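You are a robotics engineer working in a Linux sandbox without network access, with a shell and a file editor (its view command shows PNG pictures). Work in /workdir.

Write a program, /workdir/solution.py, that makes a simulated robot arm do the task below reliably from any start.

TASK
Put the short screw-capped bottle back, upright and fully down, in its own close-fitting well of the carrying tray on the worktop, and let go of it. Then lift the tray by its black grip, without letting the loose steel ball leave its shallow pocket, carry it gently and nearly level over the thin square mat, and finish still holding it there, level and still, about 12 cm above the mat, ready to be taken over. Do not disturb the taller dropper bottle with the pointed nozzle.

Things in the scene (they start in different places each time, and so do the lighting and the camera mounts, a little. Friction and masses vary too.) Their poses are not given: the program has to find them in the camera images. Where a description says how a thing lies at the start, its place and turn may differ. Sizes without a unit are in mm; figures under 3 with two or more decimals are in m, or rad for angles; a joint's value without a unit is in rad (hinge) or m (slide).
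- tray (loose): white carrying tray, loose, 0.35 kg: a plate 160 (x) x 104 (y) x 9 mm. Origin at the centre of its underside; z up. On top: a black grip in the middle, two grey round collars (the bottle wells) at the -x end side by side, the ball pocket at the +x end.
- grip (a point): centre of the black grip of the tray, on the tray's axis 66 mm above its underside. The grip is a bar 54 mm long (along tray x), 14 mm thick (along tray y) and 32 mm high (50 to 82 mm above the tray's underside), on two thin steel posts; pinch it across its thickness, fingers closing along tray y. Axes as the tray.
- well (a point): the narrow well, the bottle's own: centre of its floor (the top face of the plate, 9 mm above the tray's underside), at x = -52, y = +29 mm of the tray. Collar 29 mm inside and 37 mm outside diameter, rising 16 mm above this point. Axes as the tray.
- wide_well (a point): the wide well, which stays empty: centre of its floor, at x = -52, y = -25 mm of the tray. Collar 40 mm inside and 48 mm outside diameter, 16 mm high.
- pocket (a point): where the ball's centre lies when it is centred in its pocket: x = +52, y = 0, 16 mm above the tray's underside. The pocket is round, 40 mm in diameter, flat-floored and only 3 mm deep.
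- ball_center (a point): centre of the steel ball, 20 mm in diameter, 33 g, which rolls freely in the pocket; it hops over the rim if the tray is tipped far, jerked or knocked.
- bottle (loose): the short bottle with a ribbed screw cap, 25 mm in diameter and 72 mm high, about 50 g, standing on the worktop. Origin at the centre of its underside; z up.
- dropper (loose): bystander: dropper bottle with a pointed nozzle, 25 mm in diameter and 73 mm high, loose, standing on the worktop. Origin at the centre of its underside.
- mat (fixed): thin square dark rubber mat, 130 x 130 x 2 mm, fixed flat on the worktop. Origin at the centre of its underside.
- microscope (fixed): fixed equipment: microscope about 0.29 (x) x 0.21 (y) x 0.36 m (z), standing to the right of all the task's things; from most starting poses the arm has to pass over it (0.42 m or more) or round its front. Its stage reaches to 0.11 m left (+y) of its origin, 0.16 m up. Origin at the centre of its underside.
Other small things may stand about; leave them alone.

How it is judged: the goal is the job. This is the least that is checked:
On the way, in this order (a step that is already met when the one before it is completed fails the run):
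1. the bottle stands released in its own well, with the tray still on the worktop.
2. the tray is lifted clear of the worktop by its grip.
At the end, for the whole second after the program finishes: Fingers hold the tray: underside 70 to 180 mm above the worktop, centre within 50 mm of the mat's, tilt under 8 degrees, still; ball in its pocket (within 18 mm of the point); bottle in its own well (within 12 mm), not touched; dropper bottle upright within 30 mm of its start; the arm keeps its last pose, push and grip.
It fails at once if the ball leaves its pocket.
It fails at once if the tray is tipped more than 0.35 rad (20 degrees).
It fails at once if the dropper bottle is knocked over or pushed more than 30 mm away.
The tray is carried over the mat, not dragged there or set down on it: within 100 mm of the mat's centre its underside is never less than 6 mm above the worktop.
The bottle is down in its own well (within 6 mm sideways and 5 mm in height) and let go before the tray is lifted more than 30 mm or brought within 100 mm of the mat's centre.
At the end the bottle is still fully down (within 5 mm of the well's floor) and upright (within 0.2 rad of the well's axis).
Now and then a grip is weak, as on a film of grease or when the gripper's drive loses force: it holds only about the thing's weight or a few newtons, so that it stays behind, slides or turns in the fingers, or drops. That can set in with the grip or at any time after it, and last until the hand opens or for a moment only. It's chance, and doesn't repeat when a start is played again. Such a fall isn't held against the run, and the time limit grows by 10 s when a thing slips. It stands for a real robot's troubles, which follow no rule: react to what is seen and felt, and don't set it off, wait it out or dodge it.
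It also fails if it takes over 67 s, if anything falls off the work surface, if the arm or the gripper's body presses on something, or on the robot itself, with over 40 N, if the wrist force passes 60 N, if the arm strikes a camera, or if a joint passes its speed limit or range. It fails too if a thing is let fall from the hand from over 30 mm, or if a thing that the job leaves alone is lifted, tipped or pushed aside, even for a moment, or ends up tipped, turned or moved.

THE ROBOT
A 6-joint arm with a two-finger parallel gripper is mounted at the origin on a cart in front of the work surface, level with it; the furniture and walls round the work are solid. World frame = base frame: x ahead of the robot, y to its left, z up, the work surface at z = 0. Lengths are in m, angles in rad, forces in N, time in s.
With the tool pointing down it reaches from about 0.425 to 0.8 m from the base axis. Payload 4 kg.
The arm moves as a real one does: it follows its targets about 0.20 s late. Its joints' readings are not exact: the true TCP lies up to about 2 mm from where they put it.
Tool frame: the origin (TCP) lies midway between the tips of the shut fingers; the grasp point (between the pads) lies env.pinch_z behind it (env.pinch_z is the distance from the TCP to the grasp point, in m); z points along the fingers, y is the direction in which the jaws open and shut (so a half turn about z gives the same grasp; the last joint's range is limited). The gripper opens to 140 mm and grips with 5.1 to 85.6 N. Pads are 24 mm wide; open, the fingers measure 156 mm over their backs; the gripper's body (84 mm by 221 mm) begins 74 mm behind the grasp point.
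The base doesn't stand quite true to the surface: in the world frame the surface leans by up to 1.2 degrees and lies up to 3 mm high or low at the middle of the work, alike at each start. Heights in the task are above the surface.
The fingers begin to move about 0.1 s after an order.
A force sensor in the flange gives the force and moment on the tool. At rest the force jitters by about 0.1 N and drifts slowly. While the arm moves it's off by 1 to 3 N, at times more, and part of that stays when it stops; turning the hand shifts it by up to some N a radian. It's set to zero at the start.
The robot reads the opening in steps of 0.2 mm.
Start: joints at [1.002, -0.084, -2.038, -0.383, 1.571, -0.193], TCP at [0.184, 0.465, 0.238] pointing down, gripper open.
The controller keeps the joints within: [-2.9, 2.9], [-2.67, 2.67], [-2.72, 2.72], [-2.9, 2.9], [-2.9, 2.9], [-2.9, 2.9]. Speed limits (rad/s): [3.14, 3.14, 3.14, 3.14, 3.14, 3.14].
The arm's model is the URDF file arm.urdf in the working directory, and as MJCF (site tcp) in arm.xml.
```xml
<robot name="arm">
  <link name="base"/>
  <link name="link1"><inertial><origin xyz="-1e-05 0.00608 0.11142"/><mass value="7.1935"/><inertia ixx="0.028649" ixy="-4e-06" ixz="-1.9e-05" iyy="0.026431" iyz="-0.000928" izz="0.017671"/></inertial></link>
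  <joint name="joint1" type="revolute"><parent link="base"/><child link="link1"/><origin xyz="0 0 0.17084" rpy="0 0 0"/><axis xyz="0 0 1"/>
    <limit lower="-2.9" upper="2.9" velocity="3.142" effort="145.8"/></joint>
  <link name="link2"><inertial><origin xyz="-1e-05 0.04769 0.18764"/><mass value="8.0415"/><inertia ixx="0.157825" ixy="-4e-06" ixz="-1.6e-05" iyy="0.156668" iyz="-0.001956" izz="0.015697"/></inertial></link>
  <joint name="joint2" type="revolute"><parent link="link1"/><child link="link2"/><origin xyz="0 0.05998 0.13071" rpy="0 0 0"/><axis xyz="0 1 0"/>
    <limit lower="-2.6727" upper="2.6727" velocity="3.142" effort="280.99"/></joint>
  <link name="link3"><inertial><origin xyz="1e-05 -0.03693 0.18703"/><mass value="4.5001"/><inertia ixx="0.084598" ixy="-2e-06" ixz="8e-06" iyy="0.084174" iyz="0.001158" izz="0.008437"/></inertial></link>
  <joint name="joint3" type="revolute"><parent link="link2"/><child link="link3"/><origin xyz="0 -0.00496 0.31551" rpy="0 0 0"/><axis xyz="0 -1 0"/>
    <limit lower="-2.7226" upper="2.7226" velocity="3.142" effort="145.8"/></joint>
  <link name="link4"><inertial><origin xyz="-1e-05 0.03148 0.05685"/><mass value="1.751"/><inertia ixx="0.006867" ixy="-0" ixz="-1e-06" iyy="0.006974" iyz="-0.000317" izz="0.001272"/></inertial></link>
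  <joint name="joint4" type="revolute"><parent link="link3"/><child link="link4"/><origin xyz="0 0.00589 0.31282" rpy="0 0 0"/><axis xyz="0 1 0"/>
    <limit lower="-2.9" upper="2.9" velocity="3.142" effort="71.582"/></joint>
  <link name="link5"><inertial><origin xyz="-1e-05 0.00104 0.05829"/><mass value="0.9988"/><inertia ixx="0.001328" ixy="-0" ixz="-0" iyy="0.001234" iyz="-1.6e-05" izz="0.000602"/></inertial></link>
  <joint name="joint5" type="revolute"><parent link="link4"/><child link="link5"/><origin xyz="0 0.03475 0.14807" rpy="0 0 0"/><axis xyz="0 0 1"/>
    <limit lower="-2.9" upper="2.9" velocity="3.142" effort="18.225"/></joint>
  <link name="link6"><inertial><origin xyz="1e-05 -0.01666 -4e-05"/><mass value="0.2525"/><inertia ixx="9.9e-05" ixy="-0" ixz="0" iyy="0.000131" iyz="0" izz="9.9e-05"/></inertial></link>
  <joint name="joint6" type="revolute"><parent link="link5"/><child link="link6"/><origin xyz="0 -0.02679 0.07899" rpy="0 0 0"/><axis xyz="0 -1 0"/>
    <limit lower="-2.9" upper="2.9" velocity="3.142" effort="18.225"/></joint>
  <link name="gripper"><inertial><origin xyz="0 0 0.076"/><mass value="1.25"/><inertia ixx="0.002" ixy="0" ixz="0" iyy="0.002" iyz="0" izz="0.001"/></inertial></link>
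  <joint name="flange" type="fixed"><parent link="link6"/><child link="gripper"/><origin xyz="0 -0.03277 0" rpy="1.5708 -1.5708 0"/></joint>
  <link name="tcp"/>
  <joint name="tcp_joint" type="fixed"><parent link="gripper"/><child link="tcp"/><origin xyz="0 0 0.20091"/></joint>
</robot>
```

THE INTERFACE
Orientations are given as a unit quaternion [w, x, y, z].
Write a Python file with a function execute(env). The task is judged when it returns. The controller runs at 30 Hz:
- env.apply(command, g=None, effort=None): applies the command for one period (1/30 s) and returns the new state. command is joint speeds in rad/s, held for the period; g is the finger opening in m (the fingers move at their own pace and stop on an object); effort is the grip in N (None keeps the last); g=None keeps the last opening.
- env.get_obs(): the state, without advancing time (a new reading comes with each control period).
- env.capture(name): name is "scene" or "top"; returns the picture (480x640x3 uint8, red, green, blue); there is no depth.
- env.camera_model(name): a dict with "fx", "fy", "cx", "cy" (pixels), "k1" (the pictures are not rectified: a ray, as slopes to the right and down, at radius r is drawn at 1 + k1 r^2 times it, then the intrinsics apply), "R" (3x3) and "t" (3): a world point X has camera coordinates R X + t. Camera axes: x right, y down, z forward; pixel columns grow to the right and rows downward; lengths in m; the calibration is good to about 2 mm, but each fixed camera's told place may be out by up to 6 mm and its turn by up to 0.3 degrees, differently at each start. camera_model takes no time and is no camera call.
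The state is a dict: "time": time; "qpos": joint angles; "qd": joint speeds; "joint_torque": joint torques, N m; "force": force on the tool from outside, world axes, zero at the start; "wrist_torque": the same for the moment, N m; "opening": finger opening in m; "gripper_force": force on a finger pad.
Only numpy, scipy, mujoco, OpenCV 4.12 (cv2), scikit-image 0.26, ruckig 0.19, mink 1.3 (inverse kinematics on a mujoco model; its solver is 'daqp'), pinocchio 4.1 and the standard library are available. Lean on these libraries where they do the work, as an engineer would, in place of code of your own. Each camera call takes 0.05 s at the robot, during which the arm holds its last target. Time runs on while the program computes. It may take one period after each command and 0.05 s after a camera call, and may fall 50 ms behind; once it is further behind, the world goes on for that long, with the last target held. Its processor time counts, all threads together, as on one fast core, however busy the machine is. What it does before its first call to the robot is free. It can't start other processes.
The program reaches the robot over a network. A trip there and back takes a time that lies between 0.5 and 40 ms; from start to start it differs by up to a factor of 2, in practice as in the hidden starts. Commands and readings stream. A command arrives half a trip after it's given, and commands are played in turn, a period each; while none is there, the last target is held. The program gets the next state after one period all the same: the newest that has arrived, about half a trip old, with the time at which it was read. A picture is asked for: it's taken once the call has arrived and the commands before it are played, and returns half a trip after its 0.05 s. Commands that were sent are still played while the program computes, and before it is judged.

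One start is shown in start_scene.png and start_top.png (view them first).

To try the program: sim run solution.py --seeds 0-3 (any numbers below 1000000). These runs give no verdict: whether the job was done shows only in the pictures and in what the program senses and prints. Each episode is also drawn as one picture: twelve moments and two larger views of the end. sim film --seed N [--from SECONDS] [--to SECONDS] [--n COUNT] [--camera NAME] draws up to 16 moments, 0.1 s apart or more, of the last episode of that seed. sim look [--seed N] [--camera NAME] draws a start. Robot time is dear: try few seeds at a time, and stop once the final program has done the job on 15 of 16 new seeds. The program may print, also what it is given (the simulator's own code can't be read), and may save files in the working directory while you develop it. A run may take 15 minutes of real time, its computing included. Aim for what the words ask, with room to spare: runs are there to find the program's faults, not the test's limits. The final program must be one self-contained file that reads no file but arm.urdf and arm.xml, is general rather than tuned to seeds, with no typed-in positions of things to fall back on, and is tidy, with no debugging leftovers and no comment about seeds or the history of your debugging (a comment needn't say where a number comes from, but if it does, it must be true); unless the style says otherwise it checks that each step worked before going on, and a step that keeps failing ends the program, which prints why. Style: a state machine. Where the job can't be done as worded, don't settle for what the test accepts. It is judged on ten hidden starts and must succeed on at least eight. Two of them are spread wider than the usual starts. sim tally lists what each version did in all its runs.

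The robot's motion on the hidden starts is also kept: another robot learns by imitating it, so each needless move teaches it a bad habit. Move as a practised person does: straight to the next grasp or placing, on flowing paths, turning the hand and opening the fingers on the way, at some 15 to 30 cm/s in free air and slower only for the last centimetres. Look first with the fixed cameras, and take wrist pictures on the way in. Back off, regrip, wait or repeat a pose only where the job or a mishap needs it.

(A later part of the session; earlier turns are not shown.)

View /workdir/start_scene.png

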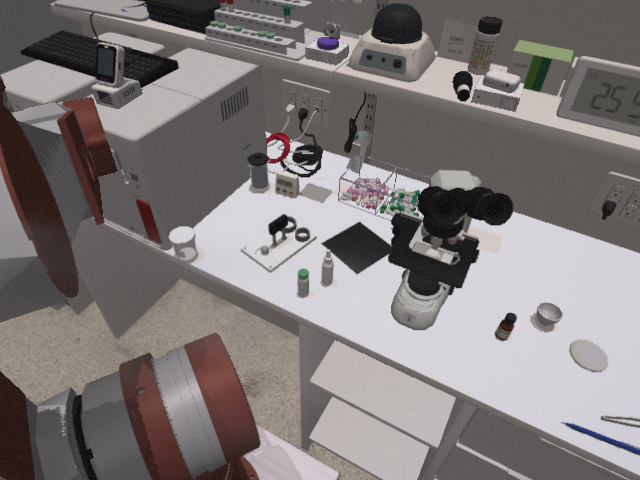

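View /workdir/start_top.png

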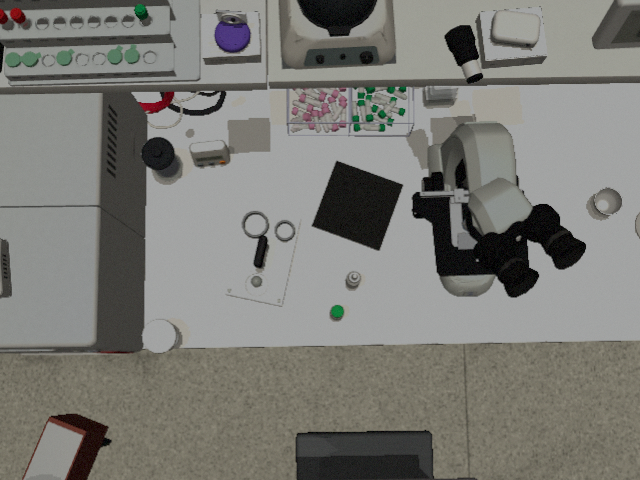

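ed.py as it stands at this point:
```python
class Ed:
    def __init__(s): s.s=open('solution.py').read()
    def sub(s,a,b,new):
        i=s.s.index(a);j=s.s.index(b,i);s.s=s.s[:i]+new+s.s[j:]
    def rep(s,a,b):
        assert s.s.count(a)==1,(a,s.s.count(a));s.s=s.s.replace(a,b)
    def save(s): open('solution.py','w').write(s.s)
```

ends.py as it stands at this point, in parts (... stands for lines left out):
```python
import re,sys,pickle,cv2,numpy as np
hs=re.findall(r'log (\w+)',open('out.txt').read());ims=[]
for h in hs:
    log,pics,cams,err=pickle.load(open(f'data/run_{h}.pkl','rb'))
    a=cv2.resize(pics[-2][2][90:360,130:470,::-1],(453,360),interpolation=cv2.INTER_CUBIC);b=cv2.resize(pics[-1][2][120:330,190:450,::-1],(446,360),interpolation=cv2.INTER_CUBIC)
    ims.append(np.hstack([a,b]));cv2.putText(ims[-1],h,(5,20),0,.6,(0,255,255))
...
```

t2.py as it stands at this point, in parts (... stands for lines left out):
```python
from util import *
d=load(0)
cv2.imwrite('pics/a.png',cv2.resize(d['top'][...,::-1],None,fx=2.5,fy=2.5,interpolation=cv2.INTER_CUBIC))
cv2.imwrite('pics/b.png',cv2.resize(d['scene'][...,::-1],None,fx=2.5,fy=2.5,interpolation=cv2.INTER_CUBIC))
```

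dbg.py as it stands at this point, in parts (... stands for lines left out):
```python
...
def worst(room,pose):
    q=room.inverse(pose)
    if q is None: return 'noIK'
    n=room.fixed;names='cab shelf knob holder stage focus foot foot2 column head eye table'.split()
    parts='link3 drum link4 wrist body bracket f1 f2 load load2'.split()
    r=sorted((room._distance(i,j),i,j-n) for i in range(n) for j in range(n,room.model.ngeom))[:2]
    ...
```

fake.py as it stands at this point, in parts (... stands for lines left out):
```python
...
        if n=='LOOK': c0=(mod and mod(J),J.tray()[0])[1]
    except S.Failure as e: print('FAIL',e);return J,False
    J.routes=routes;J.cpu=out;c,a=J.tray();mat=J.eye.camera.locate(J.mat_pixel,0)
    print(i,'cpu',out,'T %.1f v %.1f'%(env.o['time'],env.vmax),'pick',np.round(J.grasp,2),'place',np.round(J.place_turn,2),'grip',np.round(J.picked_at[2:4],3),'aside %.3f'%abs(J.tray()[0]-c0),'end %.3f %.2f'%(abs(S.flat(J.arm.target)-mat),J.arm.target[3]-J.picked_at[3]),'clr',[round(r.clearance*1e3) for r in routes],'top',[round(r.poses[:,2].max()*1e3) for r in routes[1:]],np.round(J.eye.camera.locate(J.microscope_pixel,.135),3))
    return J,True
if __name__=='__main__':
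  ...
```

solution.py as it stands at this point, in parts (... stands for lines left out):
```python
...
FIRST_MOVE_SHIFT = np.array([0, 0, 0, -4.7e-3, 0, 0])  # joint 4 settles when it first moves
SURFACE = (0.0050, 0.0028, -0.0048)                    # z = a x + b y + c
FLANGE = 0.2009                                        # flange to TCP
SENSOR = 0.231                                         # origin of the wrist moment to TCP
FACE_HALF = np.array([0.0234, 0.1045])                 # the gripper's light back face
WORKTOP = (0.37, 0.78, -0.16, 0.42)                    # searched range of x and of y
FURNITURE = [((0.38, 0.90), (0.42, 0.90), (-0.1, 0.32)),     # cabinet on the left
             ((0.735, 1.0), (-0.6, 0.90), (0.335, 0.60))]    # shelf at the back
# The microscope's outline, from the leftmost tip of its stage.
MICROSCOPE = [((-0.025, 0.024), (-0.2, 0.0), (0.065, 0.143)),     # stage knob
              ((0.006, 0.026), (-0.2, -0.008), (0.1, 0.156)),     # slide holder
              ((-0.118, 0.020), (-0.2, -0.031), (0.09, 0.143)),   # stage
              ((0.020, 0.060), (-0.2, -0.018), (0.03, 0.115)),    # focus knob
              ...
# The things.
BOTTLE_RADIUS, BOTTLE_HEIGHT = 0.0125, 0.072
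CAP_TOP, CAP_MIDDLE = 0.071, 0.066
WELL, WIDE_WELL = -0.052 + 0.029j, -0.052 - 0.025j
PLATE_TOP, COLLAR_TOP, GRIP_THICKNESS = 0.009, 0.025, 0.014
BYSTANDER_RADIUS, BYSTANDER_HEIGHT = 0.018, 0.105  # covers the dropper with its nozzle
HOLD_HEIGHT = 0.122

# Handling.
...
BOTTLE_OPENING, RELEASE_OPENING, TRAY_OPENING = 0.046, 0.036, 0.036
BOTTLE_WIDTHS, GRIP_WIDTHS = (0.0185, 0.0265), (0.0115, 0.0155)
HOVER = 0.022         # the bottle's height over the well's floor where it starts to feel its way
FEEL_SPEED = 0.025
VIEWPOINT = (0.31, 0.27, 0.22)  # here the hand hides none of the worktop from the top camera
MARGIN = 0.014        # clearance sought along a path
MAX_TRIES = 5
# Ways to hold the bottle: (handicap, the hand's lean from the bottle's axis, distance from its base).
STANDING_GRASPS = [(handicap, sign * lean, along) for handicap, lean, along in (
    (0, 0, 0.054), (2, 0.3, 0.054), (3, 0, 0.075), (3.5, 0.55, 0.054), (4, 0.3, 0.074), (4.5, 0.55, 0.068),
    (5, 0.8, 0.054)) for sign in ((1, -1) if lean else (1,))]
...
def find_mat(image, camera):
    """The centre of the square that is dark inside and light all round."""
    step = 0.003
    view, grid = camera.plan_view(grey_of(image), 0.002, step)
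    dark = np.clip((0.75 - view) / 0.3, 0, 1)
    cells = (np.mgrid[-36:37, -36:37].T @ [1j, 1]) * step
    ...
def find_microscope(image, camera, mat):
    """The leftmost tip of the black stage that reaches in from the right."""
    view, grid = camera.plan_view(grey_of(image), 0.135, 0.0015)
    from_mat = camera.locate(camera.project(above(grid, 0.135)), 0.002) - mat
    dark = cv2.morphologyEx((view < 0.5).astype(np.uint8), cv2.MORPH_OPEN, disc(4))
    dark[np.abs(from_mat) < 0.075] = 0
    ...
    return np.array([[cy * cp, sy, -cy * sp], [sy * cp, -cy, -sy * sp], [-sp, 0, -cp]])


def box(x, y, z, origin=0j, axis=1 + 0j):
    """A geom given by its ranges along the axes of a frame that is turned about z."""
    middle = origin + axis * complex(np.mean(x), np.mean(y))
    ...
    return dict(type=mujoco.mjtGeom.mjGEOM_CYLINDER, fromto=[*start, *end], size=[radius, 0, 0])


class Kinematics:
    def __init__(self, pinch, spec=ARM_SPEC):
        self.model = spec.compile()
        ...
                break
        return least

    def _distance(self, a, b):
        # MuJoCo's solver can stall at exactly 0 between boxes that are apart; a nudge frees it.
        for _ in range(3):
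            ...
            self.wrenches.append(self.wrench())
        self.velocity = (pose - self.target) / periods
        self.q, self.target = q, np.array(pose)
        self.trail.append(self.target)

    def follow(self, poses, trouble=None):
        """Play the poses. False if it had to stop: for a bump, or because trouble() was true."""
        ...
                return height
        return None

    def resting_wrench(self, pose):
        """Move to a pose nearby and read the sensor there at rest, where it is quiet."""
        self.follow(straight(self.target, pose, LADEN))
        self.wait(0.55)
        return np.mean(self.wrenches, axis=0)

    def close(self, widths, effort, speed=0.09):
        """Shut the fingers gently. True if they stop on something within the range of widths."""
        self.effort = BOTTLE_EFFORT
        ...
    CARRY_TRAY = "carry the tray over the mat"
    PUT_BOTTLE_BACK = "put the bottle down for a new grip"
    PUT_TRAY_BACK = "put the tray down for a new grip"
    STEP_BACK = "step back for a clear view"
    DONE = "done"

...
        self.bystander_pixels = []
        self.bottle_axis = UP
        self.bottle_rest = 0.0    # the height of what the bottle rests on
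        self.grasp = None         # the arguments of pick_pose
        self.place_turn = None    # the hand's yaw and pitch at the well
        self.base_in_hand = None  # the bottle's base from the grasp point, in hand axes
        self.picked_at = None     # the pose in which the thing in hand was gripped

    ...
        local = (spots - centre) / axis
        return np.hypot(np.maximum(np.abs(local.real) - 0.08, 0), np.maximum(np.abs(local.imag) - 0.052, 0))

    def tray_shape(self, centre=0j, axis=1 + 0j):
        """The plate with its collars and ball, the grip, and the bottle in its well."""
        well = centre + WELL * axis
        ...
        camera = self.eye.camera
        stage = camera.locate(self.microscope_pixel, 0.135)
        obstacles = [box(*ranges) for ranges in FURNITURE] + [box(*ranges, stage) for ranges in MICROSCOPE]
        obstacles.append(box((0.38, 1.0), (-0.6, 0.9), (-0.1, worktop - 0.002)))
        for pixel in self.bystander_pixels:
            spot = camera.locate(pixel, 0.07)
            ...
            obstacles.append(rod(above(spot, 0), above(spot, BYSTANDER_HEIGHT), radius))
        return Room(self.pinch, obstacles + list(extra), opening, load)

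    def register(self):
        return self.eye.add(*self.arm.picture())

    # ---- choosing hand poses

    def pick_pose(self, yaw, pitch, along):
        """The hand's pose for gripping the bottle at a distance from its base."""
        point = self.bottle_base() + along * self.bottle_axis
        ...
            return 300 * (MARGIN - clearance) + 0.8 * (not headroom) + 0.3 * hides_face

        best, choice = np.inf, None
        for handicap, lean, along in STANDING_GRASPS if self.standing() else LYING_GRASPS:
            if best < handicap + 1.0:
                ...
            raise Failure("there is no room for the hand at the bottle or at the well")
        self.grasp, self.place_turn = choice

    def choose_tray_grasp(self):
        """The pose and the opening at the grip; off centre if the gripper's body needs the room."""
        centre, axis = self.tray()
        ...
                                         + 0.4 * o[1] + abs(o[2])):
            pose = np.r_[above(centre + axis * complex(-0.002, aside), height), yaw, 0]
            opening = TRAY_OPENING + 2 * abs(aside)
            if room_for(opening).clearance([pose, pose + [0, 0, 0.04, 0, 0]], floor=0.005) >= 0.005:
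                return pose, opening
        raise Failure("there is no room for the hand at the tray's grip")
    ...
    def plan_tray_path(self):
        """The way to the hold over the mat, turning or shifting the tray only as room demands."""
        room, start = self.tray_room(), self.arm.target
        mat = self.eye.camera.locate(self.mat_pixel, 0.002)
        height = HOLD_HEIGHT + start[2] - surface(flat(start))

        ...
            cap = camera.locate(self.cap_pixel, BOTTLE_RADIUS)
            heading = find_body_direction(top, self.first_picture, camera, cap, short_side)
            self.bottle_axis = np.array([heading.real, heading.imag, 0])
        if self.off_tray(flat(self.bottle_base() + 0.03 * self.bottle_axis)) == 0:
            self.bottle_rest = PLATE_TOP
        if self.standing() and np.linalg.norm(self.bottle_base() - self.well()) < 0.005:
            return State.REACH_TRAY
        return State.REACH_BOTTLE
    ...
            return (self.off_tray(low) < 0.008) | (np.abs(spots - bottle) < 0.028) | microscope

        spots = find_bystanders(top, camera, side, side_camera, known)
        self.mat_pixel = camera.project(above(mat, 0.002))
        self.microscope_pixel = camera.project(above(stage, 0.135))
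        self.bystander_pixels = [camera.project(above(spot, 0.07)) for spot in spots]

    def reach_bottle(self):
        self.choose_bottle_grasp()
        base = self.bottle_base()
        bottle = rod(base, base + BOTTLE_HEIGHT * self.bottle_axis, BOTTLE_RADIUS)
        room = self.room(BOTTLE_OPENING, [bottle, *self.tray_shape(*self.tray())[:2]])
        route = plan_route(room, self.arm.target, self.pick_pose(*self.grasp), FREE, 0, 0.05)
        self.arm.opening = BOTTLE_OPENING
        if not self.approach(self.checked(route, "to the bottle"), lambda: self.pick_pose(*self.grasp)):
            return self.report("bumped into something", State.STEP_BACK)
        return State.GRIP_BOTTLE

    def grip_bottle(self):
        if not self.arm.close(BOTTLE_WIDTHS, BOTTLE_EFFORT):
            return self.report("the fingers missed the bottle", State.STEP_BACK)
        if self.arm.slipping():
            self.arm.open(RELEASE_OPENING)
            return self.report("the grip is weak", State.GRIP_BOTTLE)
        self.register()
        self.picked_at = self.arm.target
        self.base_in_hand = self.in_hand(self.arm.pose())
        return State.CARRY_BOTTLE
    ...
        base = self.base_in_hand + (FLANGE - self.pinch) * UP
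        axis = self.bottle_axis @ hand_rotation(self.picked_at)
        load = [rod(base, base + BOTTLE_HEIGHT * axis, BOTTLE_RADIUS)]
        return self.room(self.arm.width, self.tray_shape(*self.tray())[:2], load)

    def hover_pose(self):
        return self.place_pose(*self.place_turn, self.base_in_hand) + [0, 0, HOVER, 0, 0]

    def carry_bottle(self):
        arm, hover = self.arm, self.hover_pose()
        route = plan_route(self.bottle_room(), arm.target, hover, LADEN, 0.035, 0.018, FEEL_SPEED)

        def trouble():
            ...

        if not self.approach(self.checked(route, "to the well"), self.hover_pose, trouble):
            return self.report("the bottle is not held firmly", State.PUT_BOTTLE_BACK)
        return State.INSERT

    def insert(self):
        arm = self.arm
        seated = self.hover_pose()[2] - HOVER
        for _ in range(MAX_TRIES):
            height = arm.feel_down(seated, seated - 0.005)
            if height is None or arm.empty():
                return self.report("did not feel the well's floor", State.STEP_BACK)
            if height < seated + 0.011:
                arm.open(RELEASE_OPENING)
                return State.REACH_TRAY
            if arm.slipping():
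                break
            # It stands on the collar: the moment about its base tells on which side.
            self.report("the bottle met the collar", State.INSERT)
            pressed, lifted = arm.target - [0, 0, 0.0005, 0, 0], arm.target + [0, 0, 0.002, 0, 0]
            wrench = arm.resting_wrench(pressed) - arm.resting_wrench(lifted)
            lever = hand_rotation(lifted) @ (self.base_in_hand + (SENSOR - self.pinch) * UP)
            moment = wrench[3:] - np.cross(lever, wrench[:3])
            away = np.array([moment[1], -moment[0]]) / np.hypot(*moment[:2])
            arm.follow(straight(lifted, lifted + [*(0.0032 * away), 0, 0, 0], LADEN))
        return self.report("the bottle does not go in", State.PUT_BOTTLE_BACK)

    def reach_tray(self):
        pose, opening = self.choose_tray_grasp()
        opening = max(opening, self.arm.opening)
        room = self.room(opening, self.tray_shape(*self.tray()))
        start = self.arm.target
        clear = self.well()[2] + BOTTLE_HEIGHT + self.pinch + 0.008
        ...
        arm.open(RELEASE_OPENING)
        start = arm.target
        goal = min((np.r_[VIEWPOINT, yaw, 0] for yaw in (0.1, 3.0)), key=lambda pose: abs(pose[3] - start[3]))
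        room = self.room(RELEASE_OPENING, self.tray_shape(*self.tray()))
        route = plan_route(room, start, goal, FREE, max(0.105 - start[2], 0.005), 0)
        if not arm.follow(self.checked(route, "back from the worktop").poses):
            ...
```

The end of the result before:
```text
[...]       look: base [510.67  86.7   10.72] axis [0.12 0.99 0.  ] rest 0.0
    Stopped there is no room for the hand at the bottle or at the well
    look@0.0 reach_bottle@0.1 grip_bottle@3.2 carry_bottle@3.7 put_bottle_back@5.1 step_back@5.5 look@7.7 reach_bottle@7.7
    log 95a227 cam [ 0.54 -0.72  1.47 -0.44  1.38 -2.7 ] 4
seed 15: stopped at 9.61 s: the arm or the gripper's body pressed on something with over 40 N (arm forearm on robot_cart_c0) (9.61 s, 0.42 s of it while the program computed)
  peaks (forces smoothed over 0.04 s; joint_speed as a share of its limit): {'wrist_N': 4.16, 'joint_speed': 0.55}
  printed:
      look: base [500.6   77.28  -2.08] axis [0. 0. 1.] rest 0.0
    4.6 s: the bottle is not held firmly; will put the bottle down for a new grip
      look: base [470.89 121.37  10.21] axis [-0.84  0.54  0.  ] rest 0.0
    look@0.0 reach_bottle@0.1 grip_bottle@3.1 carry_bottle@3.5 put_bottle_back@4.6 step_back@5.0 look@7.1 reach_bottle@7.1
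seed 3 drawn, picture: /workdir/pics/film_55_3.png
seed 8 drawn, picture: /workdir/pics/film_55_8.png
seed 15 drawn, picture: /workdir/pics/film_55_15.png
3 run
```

```bash
cd /workdir; cat > lk.py <<'E'
import re,sys,pickle,cv2,numpy as np
hs=re.findall(r'log (\w+)',open('out.txt').read());ims=[]
for h in hs:
    log,pics,cams,err=pickle.load(open(f'data/run_{h}.pkl','rb'))
    for p in [p for p in pics if p[1]=='look' and p[0]=='top'][1:]:
        ims.append(cv2.resize(p[2][130:400,130:470,::-1],None,fx=1.8,fy=1.8,interpolation=cv2.INTER_CUBIC));cv2.putText(ims[-1],h,(5,20),0,.6,(0,255,255))
while len(ims)%3: ims.append(ims[0]*0)
cv2.imwrite('pics/b.png',np.vstack([np.hstack(ims[i:i+3]) for i in range(0,len(ims),3)]))
E
python lk.py
python - <<'E'
from ed import Ed
e=Ed()
e.rep('SENSOR = 0.231                                         # origin of the wrist moment to TCP\n','')
e.sub('    def resting_wrench','    def close(self','')
e.sub('    def insert(self):','    def reach_tray','''    def insert(self):
        arm = self.arm
        hover, way_here = arm.target, list(arm.trail)
        seated = hover[2] - HOVER
        for offset in (*COLLAR_SEARCH, None):
            height = arm.feel_down(seated, seated - 0.005)
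            if height is None or arm.empty():
                return self.report("did not feel the well's floor", State.STEP_BACK)
            if height < seated + 0.011:
                arm.open(RELEASE_OPENING)
                return State.REACH_TRAY
            lifted = arm.target + [0, 0, 0.003, 0, 0]
            arm.follow(straight(arm.target, lifted, LADEN))
            if offset is None or arm.slipping():
                break
            self.report("the bottle met the collar", State.INSERT)
            spot = flat(hover) + offset * np.exp(1j * hover[3])
            arm.follow(straight(lifted, np.r_[spot.real, spot.imag, lifted[2:]], LADEN))
        arm.follow(straight(arm.target, hover, LADEN))
        arm.trail = way_here
        return self.report("the bottle does not go in", State.PUT_BOTTLE_BACK)

''')
e.rep('FEEL_SPEED = 0.025\n','''FEEL_SPEED = 0.025
# Offsets to try if the bottle meets the collar: first along the pads, which do not centre it.
COLLAR_SEARCH = (0.0045, -0.0045, 0.004j, -0.004j)
''')
e.rep('''        self.trail.append(self.target)
''','''        if self.velocity.any():
            self.trail.append(self.target)
''')
e.rep('obstacles.append(box((0.38, 1.0), (-0.6, 0.9), (-0.1, worktop - 0.002)))','obstacles.append(box((0.38, 1.0), (-0.6, 0.9), (-0.1, worktop - 0.002)))')
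e.sub('FURNITURE = ','# The microscope','''FURNITURE = [((0.38, 0.90), (0.42, 0.90), (-0.1, 0.32)),     # cabinet on the left
             ((0.735, 1.0), (-0.6, 0.90), (0.335, 0.60)),    # shelf at the back
             ((-0.4, 0.36), (-0.5, 0.50), (-0.1, 0.03)),     # the robot's cart
             ((-0.1, 0.10), (-0.1, 0.10), (0.0, 0.25))]      # the robot's base
''')
e.save()
E
sed -i "s/'cab shelf knob/'cab shelf cart base knob/; s/i<12/i<14/" dbg.py
cat > t17.py <<'E'
from dbg import *
J=S.Job(Env(8));J.look();c=J.eye.camera;u=np.exp(1.45j);J.bottle_axis=np.array([u.real,u.imag,0]);J.cap_pixel=c.project(S.above(.51+.087j+.066*u,.0125))
r=J.room(.046,worktop=-.012)
for h,lean,al in S.LYING_GRASPS:
    hd=np.angle(u*-np.sign(lean));p=J.pick_pose(hd,lean-np.sign(lean)*np.pi/2,al);b=J.in_hand(p)
    print(lean,p,S.hand_rotation(p)[:,2],b,r.inverse(p),worst(r,p))
E
python t17.py
```

View /workdir/pics/b.png

```text
0.8 [ 0.516  0.133  0.017 -1.692 -0.771] [-0.084 -0.692 -0.717] [0.029 0.    0.036] [ 0.361  0.733 -1.75  -0.489  0.905  2.201] [(-44, ('o', array([0.478, 0.2  , 0.051])), 'body'), (-4, ('o', array([0.478, 0.2  , 0.051])), 'f1')]
-0.8 [0.516 0.133 0.017 1.45  0.771] [-0.084 -0.692 -0.717] [-0.029 -0.     0.036] [ 0.361  0.733 -1.75  -0.489  0.905 -0.941] [(-44, ('o', array([0.478, 0.2  , 0.051])), 'body'), (-4, ('o', array([0.478, 0.2  , 0.051])), 'f2')]
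1.05 [ 0.516  0.133  0.016 -1.692 -0.521] [-0.06  -0.494 -0.867] [0.037 0.    0.028] [ 0.286  0.67  -1.921 -0.797  1.096  2.032] [(-33, ('o', array([0.478, 0.2  , 0.051])), 'body'), (2, ('o', array([0.478, 0.2  , 0.051])), 'f1')]
-1.05 [0.516 0.133 0.016 1.45  0.521] [-0.06  -0.494 -0.867] [-0.037 -0.     0.028] [ 0.286  0.67  -1.921 -0.797  1.096 -1.11 ] [(-33, ('o', array([0.478, 0.2  , 0.051])), 'body'), (2, ('o', array([0.478, 0.2  , 0.051])), 'f2')]
0.6 [ 0.516  0.133  0.017 -1.692 -0.971] [-0.099 -0.819 -0.565] [0.021 0.    0.041] [ 0.406  0.817 -1.561 -0.172  0.777  2.371] [(-35, ('o', array([0.478, 0.2  , 0.051])), 'body'), (-5, ('o', array([0.478, 0.2  , 0.051])), 'f1')]
-0.6 [0.516 0.133 0.017 1.45  0.971] [-0.099 -0.819 -0.565] [-0.021 -0.     0.041] [ 0.406  0.817 -1.561 -0.173  0.777 -0.77 ] [(-35, ('o', array([0.478, 0.2  , 0.051])), 'body'), (-5, ('o', array([0.478, 0.2  , 0.051])), 'f2')]
1.3 [ 0.516  0.133  0.015 -1.692 -0.271] [-0.032 -0.266 -0.964] [0.043 0.    0.016] [ 0.191  0.639 -2.048 -1.031  1.313  1.894] [(-9, ('o', array([0.478, 0.2  , 0.051])), 'body'), (2, ('o', array([0.478, 0.2  , 0.051])), 'bracket')]
-1.3 [0.516 0.133 0.015 1.45  0.271] [-0.032 -0.266 -0.964] [-0.043 -0.     0.016] [ 0.191  0.639 -2.048 -1.031  1.313 -1.248] [(-9, ('o', array([0.478, 0.2  , 0.051])), 'body'), (14, 'cab', 'link3')]
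```

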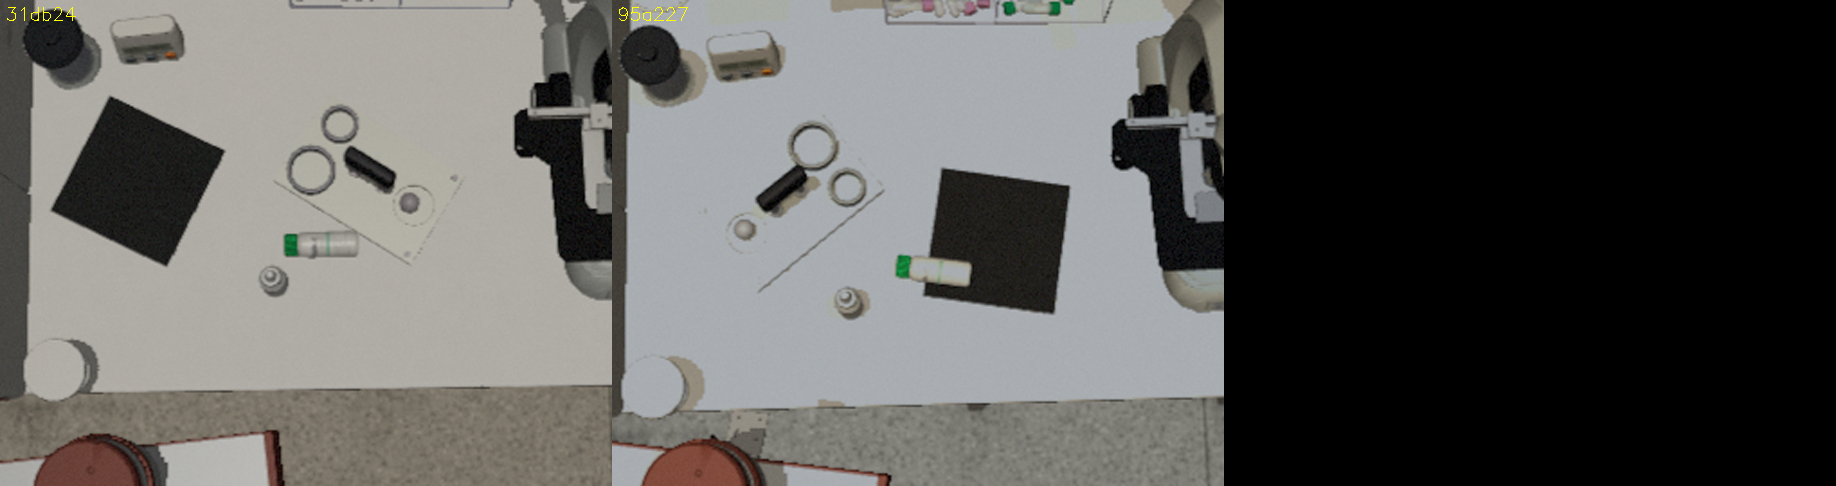

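```bash
cd /workdir; python - <<'E'
from ed import Ed
e=Ed()
e.sub('    def tray_shape','    def register','''    def tray_parts(self, with_bottle=False):
        centre, axis = self.tray()
        level = surface(centre)
        posts = [(WELL, 0.0185, COLLAR_TOP), (WIDE_WELL, 0.024, COLLAR_TOP), (POCKET, 0.023, 0.026)]
        if with_bottle:
            posts.append((WELL, BOTTLE_RADIUS + 0.001, PLATE_TOP + BOTTLE_HEIGHT))
        return [box((-0.08, 0.08), (-0.052, 0.052), (level, level + PLATE_TOP), centre, axis),
                box((-0.027, 0.027), (-0.007, 0.007), (level, level + 0.082), centre, axis),
                *(post(centre + place * axis, radius, height) for place, radius, height in posts)]

    def room(self, opening, extra=(), load=()):
        camera = self.eye.camera
        stage = camera.locate(self.microscope_pixel, 0.135)
        obstacles = [box(*ranges) for ranges in FURNITURE] + [box(*ranges, stage) for ranges in MICROSCOPE]
        for pixel in self.bystander_pixels:
            spot = camera.locate(pixel, 0.07)
            radius = np.clip(self.off_tray(spot) - 0.006, 0.002, BYSTANDER_RADIUS)  # it stands beside the tray
            obstacles.append(post(spot, radius, BYSTANDER_HEIGHT))
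        return Room(self.pinch, obstacles + list(extra), opening, load)

    def mat(self):
        return self.eye.camera.locate(self.mat_pixel, MAT_TOP)

''')
e.rep('class Kinematics:','''def post(spot, radius, height):
    return rod(above(spot, 0), above(spot, height), radius)


class Kinematics:''')
e.rep("             ((-0.4, 0.36)","             ((0.36, 1.0), (-0.6, 0.90), (-0.1, -0.003)),    # worktop\n             ((-0.4, 0.36)")
e.rep('WELL, WIDE_WELL = -0.052 + 0.029j, -0.052 - 0.025j','WELL, WIDE_WELL, POCKET = -0.052 + 0.029j, -0.052 - 0.025j, 0.052 + 0j')
e.rep('HOLD_HEIGHT = 0.122','MAT_TOP = 0.002\nHOLD_HEIGHT = MAT_TOP + 0.12')
e.s=e.s.replace('grey_of(image), 0.002, step','grey_of(image), MAT_TOP, step').replace('0.135)), 0.002) - mat','0.135)), MAT_TOP) - mat').replace('above(mat, 0.002)','above(mat, MAT_TOP)').replace('self.eye.camera.locate(self.mat_pixel, 0.002)','self.mat()')
e.s=e.s.replace('*self.tray_shape(*self.tray())[:2]','*self.tray_parts()').replace('self.tray_shape(*self.tray())[:2]','self.tray_parts()')
e.rep('self.room(opening, self.tray_shape(*self.tray()))','self.room(opening, self.tray_parts(with_bottle=True))')
e.rep('self.room(RELEASE_OPENING, self.tray_shape(*self.tray()))','self.room(RELEASE_OPENING, self.tray_parts())')
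e.sub('STANDING_GRASPS','Pace = ','''STANDING_GRASPS = [(0, 0, 0.054), (2, 0.3, 0.054), (3, 0, 0.075), (3.5, 0.55, 0.054), (4, 0.3, 0.074),
                   (4.5, 0.55, 0.068), (5, 0.8, 0.054)]
LYING_GRASPS = [(0, 0.8, 0.046), (1, 1.05, 0.046), (1, 0.6, 0.046)]
YAWS = np.radians(np.arange(-180, 181, 10))
''')
e.sub('    def pick_pose','    def choose_tray_grasp','''    def pick_pose(self, grasp, base):
        point = base + grasp.along * grasp.axis
        if grasp.axis[2] < 0.5:  # a lying bottle: the fingertips stay just off what it lies on
            point[2] += self.pinch * np.cos(grasp.pitch) + 0.012 * abs(np.sin(grasp.pitch)) + 0.0035 - BOTTLE_RADIUS
        return np.r_[point, grasp.yaw, grasp.pitch]

    def in_hand(self, pose):
        """The bottle's base in hand axes; closing centres it between the fingers."""
        return (self.bottle_base() - pose[:3]) @ hand_rotation(pose) * [1, 0, 1]

    def choose_bottle_grasp(self):
        """A grasp, and the hand's turn at the well: clear of everything, with little turning."""
        base, tray_yaw = self.bottle_base(), np.angle(self.tray()[1])
        at_bottle = self.room(BOTTLE_OPENING, self.tray_parts())
        at_well = self.room(RELEASE_OPENING, self.tray_parts())
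        yaws = YAWS + tray_yaw % (YAWS[1] - YAWS[0])

        def cost(room, pose):
            clearance = room.standing_room(pose)
            if not clearance:
                return np.inf
            headroom = room.clearance([pose + [0, 0, 0.09, 0, 0]]) > 0.008
            hides_face = np.sin(pose[3] - np.angle(flat(pose))) ** 2
            return 300 * (MARGIN - clearance) + 0.8 * (not headroom) + 0.3 * hides_face

        best, choice = np.inf, None
        for handicap, size, along in STANDING_GRASPS if self.standing() else LYING_GRASPS:
            for lean in {size, -size}:
                if best < handicap + 1.0:
                    return choice
                grasps = grasps_of(self.bottle_axis, lean, along, yaws)
                picks = np.array([self.pick_pose(grasp, base) for grasp in grasps])
                pick_costs = [cost(at_bottle, pose) for pose in picks] + 0.2 * np.abs(picks[:, 3] - self.arm.target[3])
                if handicap + pick_costs.min() >= best:
                    continue
                held, well = self.in_hand(picks[0]), self.well()
                place_costs = np.array([cost(at_well, place_pose(well, yaw, lean, held)) for yaw in yaws])
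                place_costs += 0.7 * np.abs((yaws - tray_yaw + np.pi / 2) % np.pi - np.pi / 2)
                total = handicap + pick_costs[:, None] + place_costs + 0.4 * np.abs(picks[:, 3:4] - yaws)
                i, j = np.unravel_index(total.argmin(), total.shape)
                if total[i, j] < best:
                    best, choice = total[i, j], (grasps[i], (yaws[j], lean), None)
        return choice

    def choose_bottle_detour(self):
        """For a fallen bottle that can't go straight to the well: a grasp and a better place to leave it."""
        base, room = self.bottle_base(), self.room(BOTTLE_OPENING, self.tray_parts())
        grasps = (grasp for lean in (0.8, 0.6, 1.05, 1.3, 1.57, 1.85, 2.1, 2.4) for along in (0.046, 0.03)
                  for sign in (1, -1) for grasp in grasps_of(self.bottle_axis, sign * lean, along, YAWS))
        spots = (np.arange(0.45, 0.66, 0.03)[:, None] + 1j * np.arange(0, 0.34, 0.03)).ravel()
        spots = spots[(self.off_tray(spots) > 0.06) & (np.abs(spots - self.mat()) > 0.09)]
        spots = spots[np.argsort(np.abs(spots - flat(base)))]
        for grasp in (g for g in grasps if room.standing_room(self.pick_pose(g, base))):
            pick = self.pick_pose(grasp, base)
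            held, held_axis = self.in_hand(pick), self.bottle_axis @ hand_rotation(pick)
            lean = grasp.pitch - np.sign(grasp.lean) * -np.pi / 2
            stands = abs(lean) < 1.1
            pitch = lean if stands else grasp.pitch
            for spot, yaw in itertools.product(spots, sorted(YAWS[::3], key=lambda yaw: abs(yaw - grasp.yaw))):
                axis = hand_rotation([0, 0, 0, yaw, pitch]) @ held_axis
                place = above(spot, 0) if stands else above(spot, BOTTLE_RADIUS) - 0.036 * axis
                after = [self.pick_pose(g, place) for sign in (1, -1) for g in grasps_of(axis, 0.8 * sign, 0.046, [0])]
                if room.standing_room(place_pose(place, yaw, pitch, held)) and (
                        stands or any(map(room.standing_room, after))):
                    return grasp, (yaw, pitch), place
        return None

''')
e.rep('''            lean = grasp.pitch - np.sign(grasp.lean) * -np.pi / 2
            stands = abs(lean) < 1.1
            pitch = lean if stands else grasp.pitch
''','''            stands = abs(grasp.lean) < 1.1
            pitch = grasp.lean if stands else grasp.pitch
''')
e.rep('def box(x, y, z','''Grasp = collections.namedtuple("Grasp", "axis lean along yaw pitch")


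def grasps_of(axis, lean, along, yaws):
    """The grasps of a bottle that lean so from its axis: any yaw if it stands, across it if it lies."""
    if axis[2] > 0.5:
        return [Grasp(axis, lean, along, yaw, lean) for yaw in yaws]
    heading = np.angle(flat(axis) * -np.sign(lean))
    return [Grasp(axis, lean, along, heading + 2 * np.pi * k, lean - np.sign(lean) * np.pi / 2) for k in (-1, 0, 1)]


def place_pose(place, yaw, pitch, held):
    """The hand's pose that puts a point, given in hand axes, at a place."""
    return np.r_[place - hand_rotation([0, 0, 0, yaw, pitch]) @ held, yaw, pitch]


def box(x, y, z''')
e.rep('    def _distance(','''    def standing_room(self, pose):
        """The clearance for coming straight down to a pose, or 0 if there is too little."""
        clearance = self.clearance([pose, pose + [0, 0, 0.045, 0, 0]], floor=0.003)
        return clearance if clearance >= 0.003 else 0.0

    def _distance(''')
e.rep('''            if room_for(opening).clearance([pose, pose + [0, 0, 0.04, 0, 0]], floor=0.005) >= 0.005:''','''            if room_for(opening).standing_room(pose) >= 0.005:''')
e.sub('        self.grasp = None ','        self.base_in_hand','''        self.place_turn = None    # the hand's yaw and pitch where it lets go of the bottle
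        self.detour = None        # where the bottle's base goes, if not into the well
''')
e.sub('    def reach_bottle','    def grip_bottle','''    def reach_bottle(self):
        choice = self.choose_bottle_grasp() or (not self.standing() and self.choose_bottle_detour())
        if not choice:
            raise Failure("there is no room for the hand at the bottle or at the well")
        grasp, self.place_turn, self.detour = choice

        def goal():
            return self.pick_pose(grasp, self.bottle_base())

        base = self.bottle_base()
        bottle = rod(base, base + BOTTLE_HEIGHT * self.bottle_axis, BOTTLE_RADIUS)
        room = self.room(BOTTLE_OPENING, [bottle, *self.tray_parts()])
        route = plan_route(room, self.arm.target, goal(), FREE, 0, 0.05)
        self.arm.opening = BOTTLE_OPENING
        if not self.approach(self.checked(route, "to the bottle"), goal):
            return self.report("bumped into something", State.STEP_BACK)
        return State.GRIP_BOTTLE

''')
e.rep('''        return self.place_pose(*self.place_turn, self.base_in_hand) + [0, 0, HOVER, 0, 0]''','''        place = self.well() if self.detour is None else self.detour
        return place_pose(place + HOVER * UP, *self.place_turn, self.base_in_hand)''')
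e.rep('''        return State.INSERT

    def insert(self):''','''        return State.INSERT if self.detour is None else State.LEAVE_BOTTLE

    def leave_bottle(self):
        level = self.arm.target[2] - HOVER
        self.arm.feel_down(level, level - 0.001)
        return State.STEP_BACK

    def insert(self):''')
e.rep('    STEP_BACK = ','    LEAVE_BOTTLE = "leave the fallen bottle where it is easier to take"\n    STEP_BACK = ')
e.rep('LADEN, 0.035, 0.018, FEEL_SPEED)','LADEN, 0.035 if self.standing() else 0.05, 0.018, FEEL_SPEED)')
e.rep('''        if self.off_tray(flat(self.bottle_base() + 0.03 * self.bottle_axis)) == 0:
            self.bottle_rest = PLATE_TOP
''','''        middle = flat(self.bottle_base() + 0.03 * self.bottle_axis)
        if self.off_tray(middle) == 0:
            self.bottle_rest = PLATE_TOP
        elif abs(middle - self.mat()) < 0.07:
            self.bottle_rest = MAT_TOP
''')
e.save()
E
sed -i "s/'cab shelf cart base/'cab shelf table cart base/; s/ eye table'/ eye'/" dbg.py
sed -i "s/np.round(J.grasp,2)/''/" fake.py
cat > mcl.py <<'E'
import sys
exec(open('mc.py').read().split('def one')[0])
def one(k):
    rng=np.random.default_rng(k);t,a,m,b,d=sample(rng,0);env=Env(4);J=S.Job(env);env.job=J;env.vmax=0;env.ins=env.tray=False;J.register=lambda:True;J.look()
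    c=J.eye.camera;J.note_tray(t,a);J.mat_pixel=c.project(S.above(m,0))
    J.bystander_pixels=[p for p in J.bystander_pixels if c.locate(p,.07).real>.69 or c.locate(p,.07).imag>.34]+[c.project(S.above(d,.07))]
    for _ in range(200):
        p=b+(t-b)*rng.uniform(0,.8)+complex(*rng.normal(0,.025,2));u=np.exp(1j*rng.uniform(0,6.28));L=p+u*np.linspace(-.036,.036,7)
        if J.off_tray(L).min()>.0125 and abs(L-d).min()>.026 and L.real.min()>.4: break
    def put(base,ax): J.bottle_axis=ax;h,al=(.071,.071) if ax[2]>.5 else (0,.066);J.cap_pixel=c.project(base+al*ax)
    put(S.above(p-.036*u,.0125),np.array([u.real,u.imag,0]));n=0;t0=time.process_time()
    try:
        while 1:
            J.step_back();J.reach_bottle();J.grip_bottle();ha=J.bottle_axis@S.hand_rotation(J.picked_at);s=J.carry_bottle();n+=1
            if s is S.State.INSERT: break
            J.leave_bottle();put(J.detour,np.round(S.hand_rotation(J.arm.target)@ha,9))
            if n>3: raise S.Failure('loop')
        env.ins=True;J.insert();env.ins=False;J.reach_tray()
    except S.Failure as e: print(k,n,e,np.round([p,u,t,d],3));return 0,0,0,0
    return n,time.process_time()-t0,env.o['time'],env.vmax
if __name__=='__main__':
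  R=np.array(mp.Pool(4).map(one,range(200)));print(np.bincount(R[:,0].astype(int)),np.percentile(R[:,1:],[50,90,100],axis=0))
E
export OMP_NUM_THREADS=1; python mcl.py; python mc.py 0 400
```

```text
43 0 there is no room for the hand at the bottle or at the well [0.462+0.212j 0.598-0.802j 0.526+0.306j 0.416+0.061j]
46 0 there is no room for the hand at the bottle or at the well [ 0.515+0.095j -0.05 +0.999j  0.587+0.092j  0.48 +0.106j]
48 0 there is no room for the hand at the bottle or at the well [ 0.548+0.047j -0.371-0.928j  0.652+0.038j  0.422+0.145j]
92 0 there is no room for the hand at the bottle or at the well [ 0.5  +0.197j -0.783+0.622j  0.563+0.284j  0.488+0.116j]
98 0 there is no room for the hand at the bottle or at the well [0.488-0.07j  0.717-0.697j 0.529+0.094j 0.462+0.187j]
99 0 there is no room for the hand at the bottle or at the well [ 0.481+0.104j -0.213-0.977j  0.608+0.085j  0.505+0.034j]
103 3 there is no room for the hand at the tray's grip [ 0.465+0.031j -0.001+1.j     0.634+0.019j  0.465+0.116j]
144 0 there is no room for the hand at the bottle or at the well [0.505+0.187j 0.758-0.652j 0.571+0.288j 0.535+0.115j]
150 1 there is no clear way to the well [ 0.573+0.15j  -0.016+1.j     0.586+0.284j  0.513+0.202j]
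154 0 there is no room for the hand at the bottle or at the well [0.451-0.053j 0.998-0.07j  0.549+0.057j 0.467+0.18j ]
28 0 there is no room for the hand at the bottle or at the well [ 0.55 +0.256j -0.098-0.995j  0.634+0.298j  0.479+0.209j]
36 0 there is no room for the hand at the bottle or at the well [ 0.534-0.023j -0.358-0.934j  0.62 +0.045j  0.455+0.216j]
37 0 there is no room for the hand at the bottle or at the well [ 0.515+0.195j -0.994-0.108j  0.559+0.294j  0.445+0.131j]
38 0 there is no room for the hand at the bottle or at the well [0.55 +0.035j 0.79 -0.613j 0.576+0.108j 0.51 -0.009j]
69 0 there is no room for the hand at the bottle or at the well [0.456+0.022j 0.719-0.696j 0.556+0.094j 0.509+0.239j]
71 0 there is no room for the hand at the bottle or at the well [ 0.515+0.023j -0.139+0.99j   0.625+0.032j  0.505-0.048j]
77 0 there is no room for the hand at the bottle or at the well [0.439-0.032j 0.991+0.13j  0.658+0.04j  0.421+0.173j]
122 0 there is no room for the hand at the bottle or at the well [0.424-0.039j 0.548-0.837j 0.612+0.329j 0.457-0.006j]
127 0 there is no room for the hand at the bottle or at the well [0.544+0.171j 0.161-0.987j 0.496+0.082j 0.445-0.034j]
129 0 there is no room for the hand at the bottle or at the well [ 0.608+0.007j -0.344-0.939j  0.56 +0.27j   0.527+0.025j]
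171 0 there is no room for the hand at the bottle or at the well [ 0.537+0.025j -0.997-0.074j  0.632+0.132j  0.461+0.139j]
173 0 there is no room for the hand at the bottle or at the well [0.583+0.189j 0.926+0.379j 0.594+0.301j 0.472+0.246j]
177 0 there is no room for the hand at the bottle or at the well [ 0.443+0.032j -0.753+0.658j  0.53 +0.303j  0.515+0.12j ]
180 0 there is no room for the hand at the bottle or at the well [0.534+0.144j 0.538+0.843j 0.614+0.065j 0.427-0.014j]
17 0 there is no room for the hand at the bottle or at the well [0.479+0.001j 0.952-0.306j 0.608+0.063j 0.509+0.046j]
19 0 there is no room for the hand at the bottle or at the well [0.512+0.152j 0.973+0.229j 0.493+0.044j 0.458+0.164j]
20 0 there is no room for the hand at the bottle or at the well [ 0.525-0.041j -0.958+0.288j  0.496+0.137j  0.461+0.251j]
21 0 there is no room for the hand at the bottle or at the well [0.467+0.05j  0.938-0.346j 0.66 +0.105j 0.484+0.106j]
22 0 there is no room for the hand at the bottle or at the well [ 0.506+0.061j -0.54 -0.841j  0.6  +0.023j  0.439+0.176j]
52 0 there is no room for the hand at the bottle or at the well [ 0.502+0.014j -0.514+0.858j  0.594+0.069j  0.438-0.033j]
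56 0 there is no room for the hand at the bottle or at the well [ 0.475+0.137j -0.238+0.971j  0.552+0.038j  0.504+0.132j]
62 0 there is no room for the hand at the bottle or at the well [0.51 +0.053j 0.807-0.59j  0.652+0.102j 0.529+0.073j]
104 0 there is no room for the hand at the bottle or at the well [0.535+0.181j 0.996-0.086j 0.541+0.296j 0.45 +0.007j]
109 0 there is no room for the hand at the bottle or at the well [ 0.602+0.062j -0.999-0.035j  0.657+0.182j  0.468+0.162j]
111 0 there is no room for the hand at the bottle or at the well [ 0.511-0.02j  -1.   +0.006j  0.639+0.033j  0.5  +0.045j]
112 0 there is no room for the hand at the bottle or at the well [ 0.516+0.192j -0.477+0.879j  0.587+0.282j  0.427+0.113j]
156 0 there is no room for the hand at the bottle or at the well [ 0.474+0.018j -0.053+0.999j  0.605+0.147j  0.52 +0.047j]
157 0 there is no room for the hand at the bottle or at the well [0.566+0.154j 0.969+0.247j 0.529+0.25j  0.493+0.121j]
160 0 there is no room for the hand at the bottle or at the well [ 0.534+0.025j -0.975+0.224j  0.637+0.146j  0.452+0.038j]
164 0 there is no room for the hand at the bottle or at the well [ 0.551+0.193j -0.992-0.126j  0.569+0.308j  0.537+0.062j]
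167 0 there is no room for the hand at the bottle or at the well [0.525-0.059j 0.242-0.97j  0.605+0.064j 0.442+0.227j]
4 0 there is no room for the hand at the bottle or at the well [ 0.537-0.02j  -0.269-0.963j  0.648+0.021j  0.415+0.198j]
7 0 there is no room for the hand at the bottle or at the well [0.491-0.017j 0.571-0.821j 0.572+0.094j 0.518+0.001j]
78 0 there is no room for the hand at the bottle or at the well [0.51 +0.143j 0.614+0.789j 0.558+0.308j 0.486+0.172j]
79 0 there is no room for the hand at the bottle or at the well [0.48 +0.113j 0.284-0.959j 0.586+0.076j 0.419+0.206j]
86 0 there is no room for the hand at the bottle or at the well [0.445+0.188j 0.982+0.189j 0.554+0.265j 0.507+0.083j]
135 0 there is no room for the hand at the bottle or at the well [ 0.453+0.195j -0.961-0.278j  0.491+0.298j  0.446+0.131j]
136 0 there is no room for the hand at the bottle or at the well [0.431+0.181j 0.483+0.876j 0.578+0.283j 0.493+0.176j]
138 1 there is no clear way back from the worktop [ 0.535+0.103j -0.749-0.662j  0.576+0.311j  0.411+0.016j]
140 0 there is no room for the hand at the bottle or at the well [0.557-0.034j 0.976+0.219j 0.659+0.04j  0.443+0.053j]
184 0 there is no room for the hand at the bottle or at the well [ 0.541+0.001j -1.   -0.02j   0.529+0.261j  0.436+0.113j]
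187 1 there is no clear way to the tray's grip [ 0.56 +0.165j -0.344-0.939j  0.645+0.031j  0.473-0.036j]
192 0 there is no room for the hand at the bottle or at the well [0.537+0.009j 0.987+0.158j 0.604+0.078j 0.458+0.115j]
194 0 there is no room for the hand at the bottle or at the well [0.549+0.184j 0.957-0.289j 0.55 +0.294j 0.437+0.013j]
[54 52 83 11] [[ 0.158 11.167  2.418]
 [ 0.314 20.347  2.493]
 [ 1.335 29.833  2.5  ]]
386 FAIL there is no clear way to the tray's grip tray (0.658+0.018j) 2.78 mat (0.515+0.268j) b (0.506+0.055j) d (0.496-0.036j)
ok 397 400
[[  0.003 226.     10.167   0.622   0.   ]
 [  0.009 237.     10.367   0.672   0.   ]
 [  0.011 245.6    10.753   0.77    0.   ]
 [  0.014 264.     11.533   1.159   0.   ]
 [  0.014 327.8    12.94    1.73    0.   ]
 [  0.014 457.56   13.908   1.862   0.02 ]
 [  0.014 721.     14.4     2.337   0.03 ]]
```

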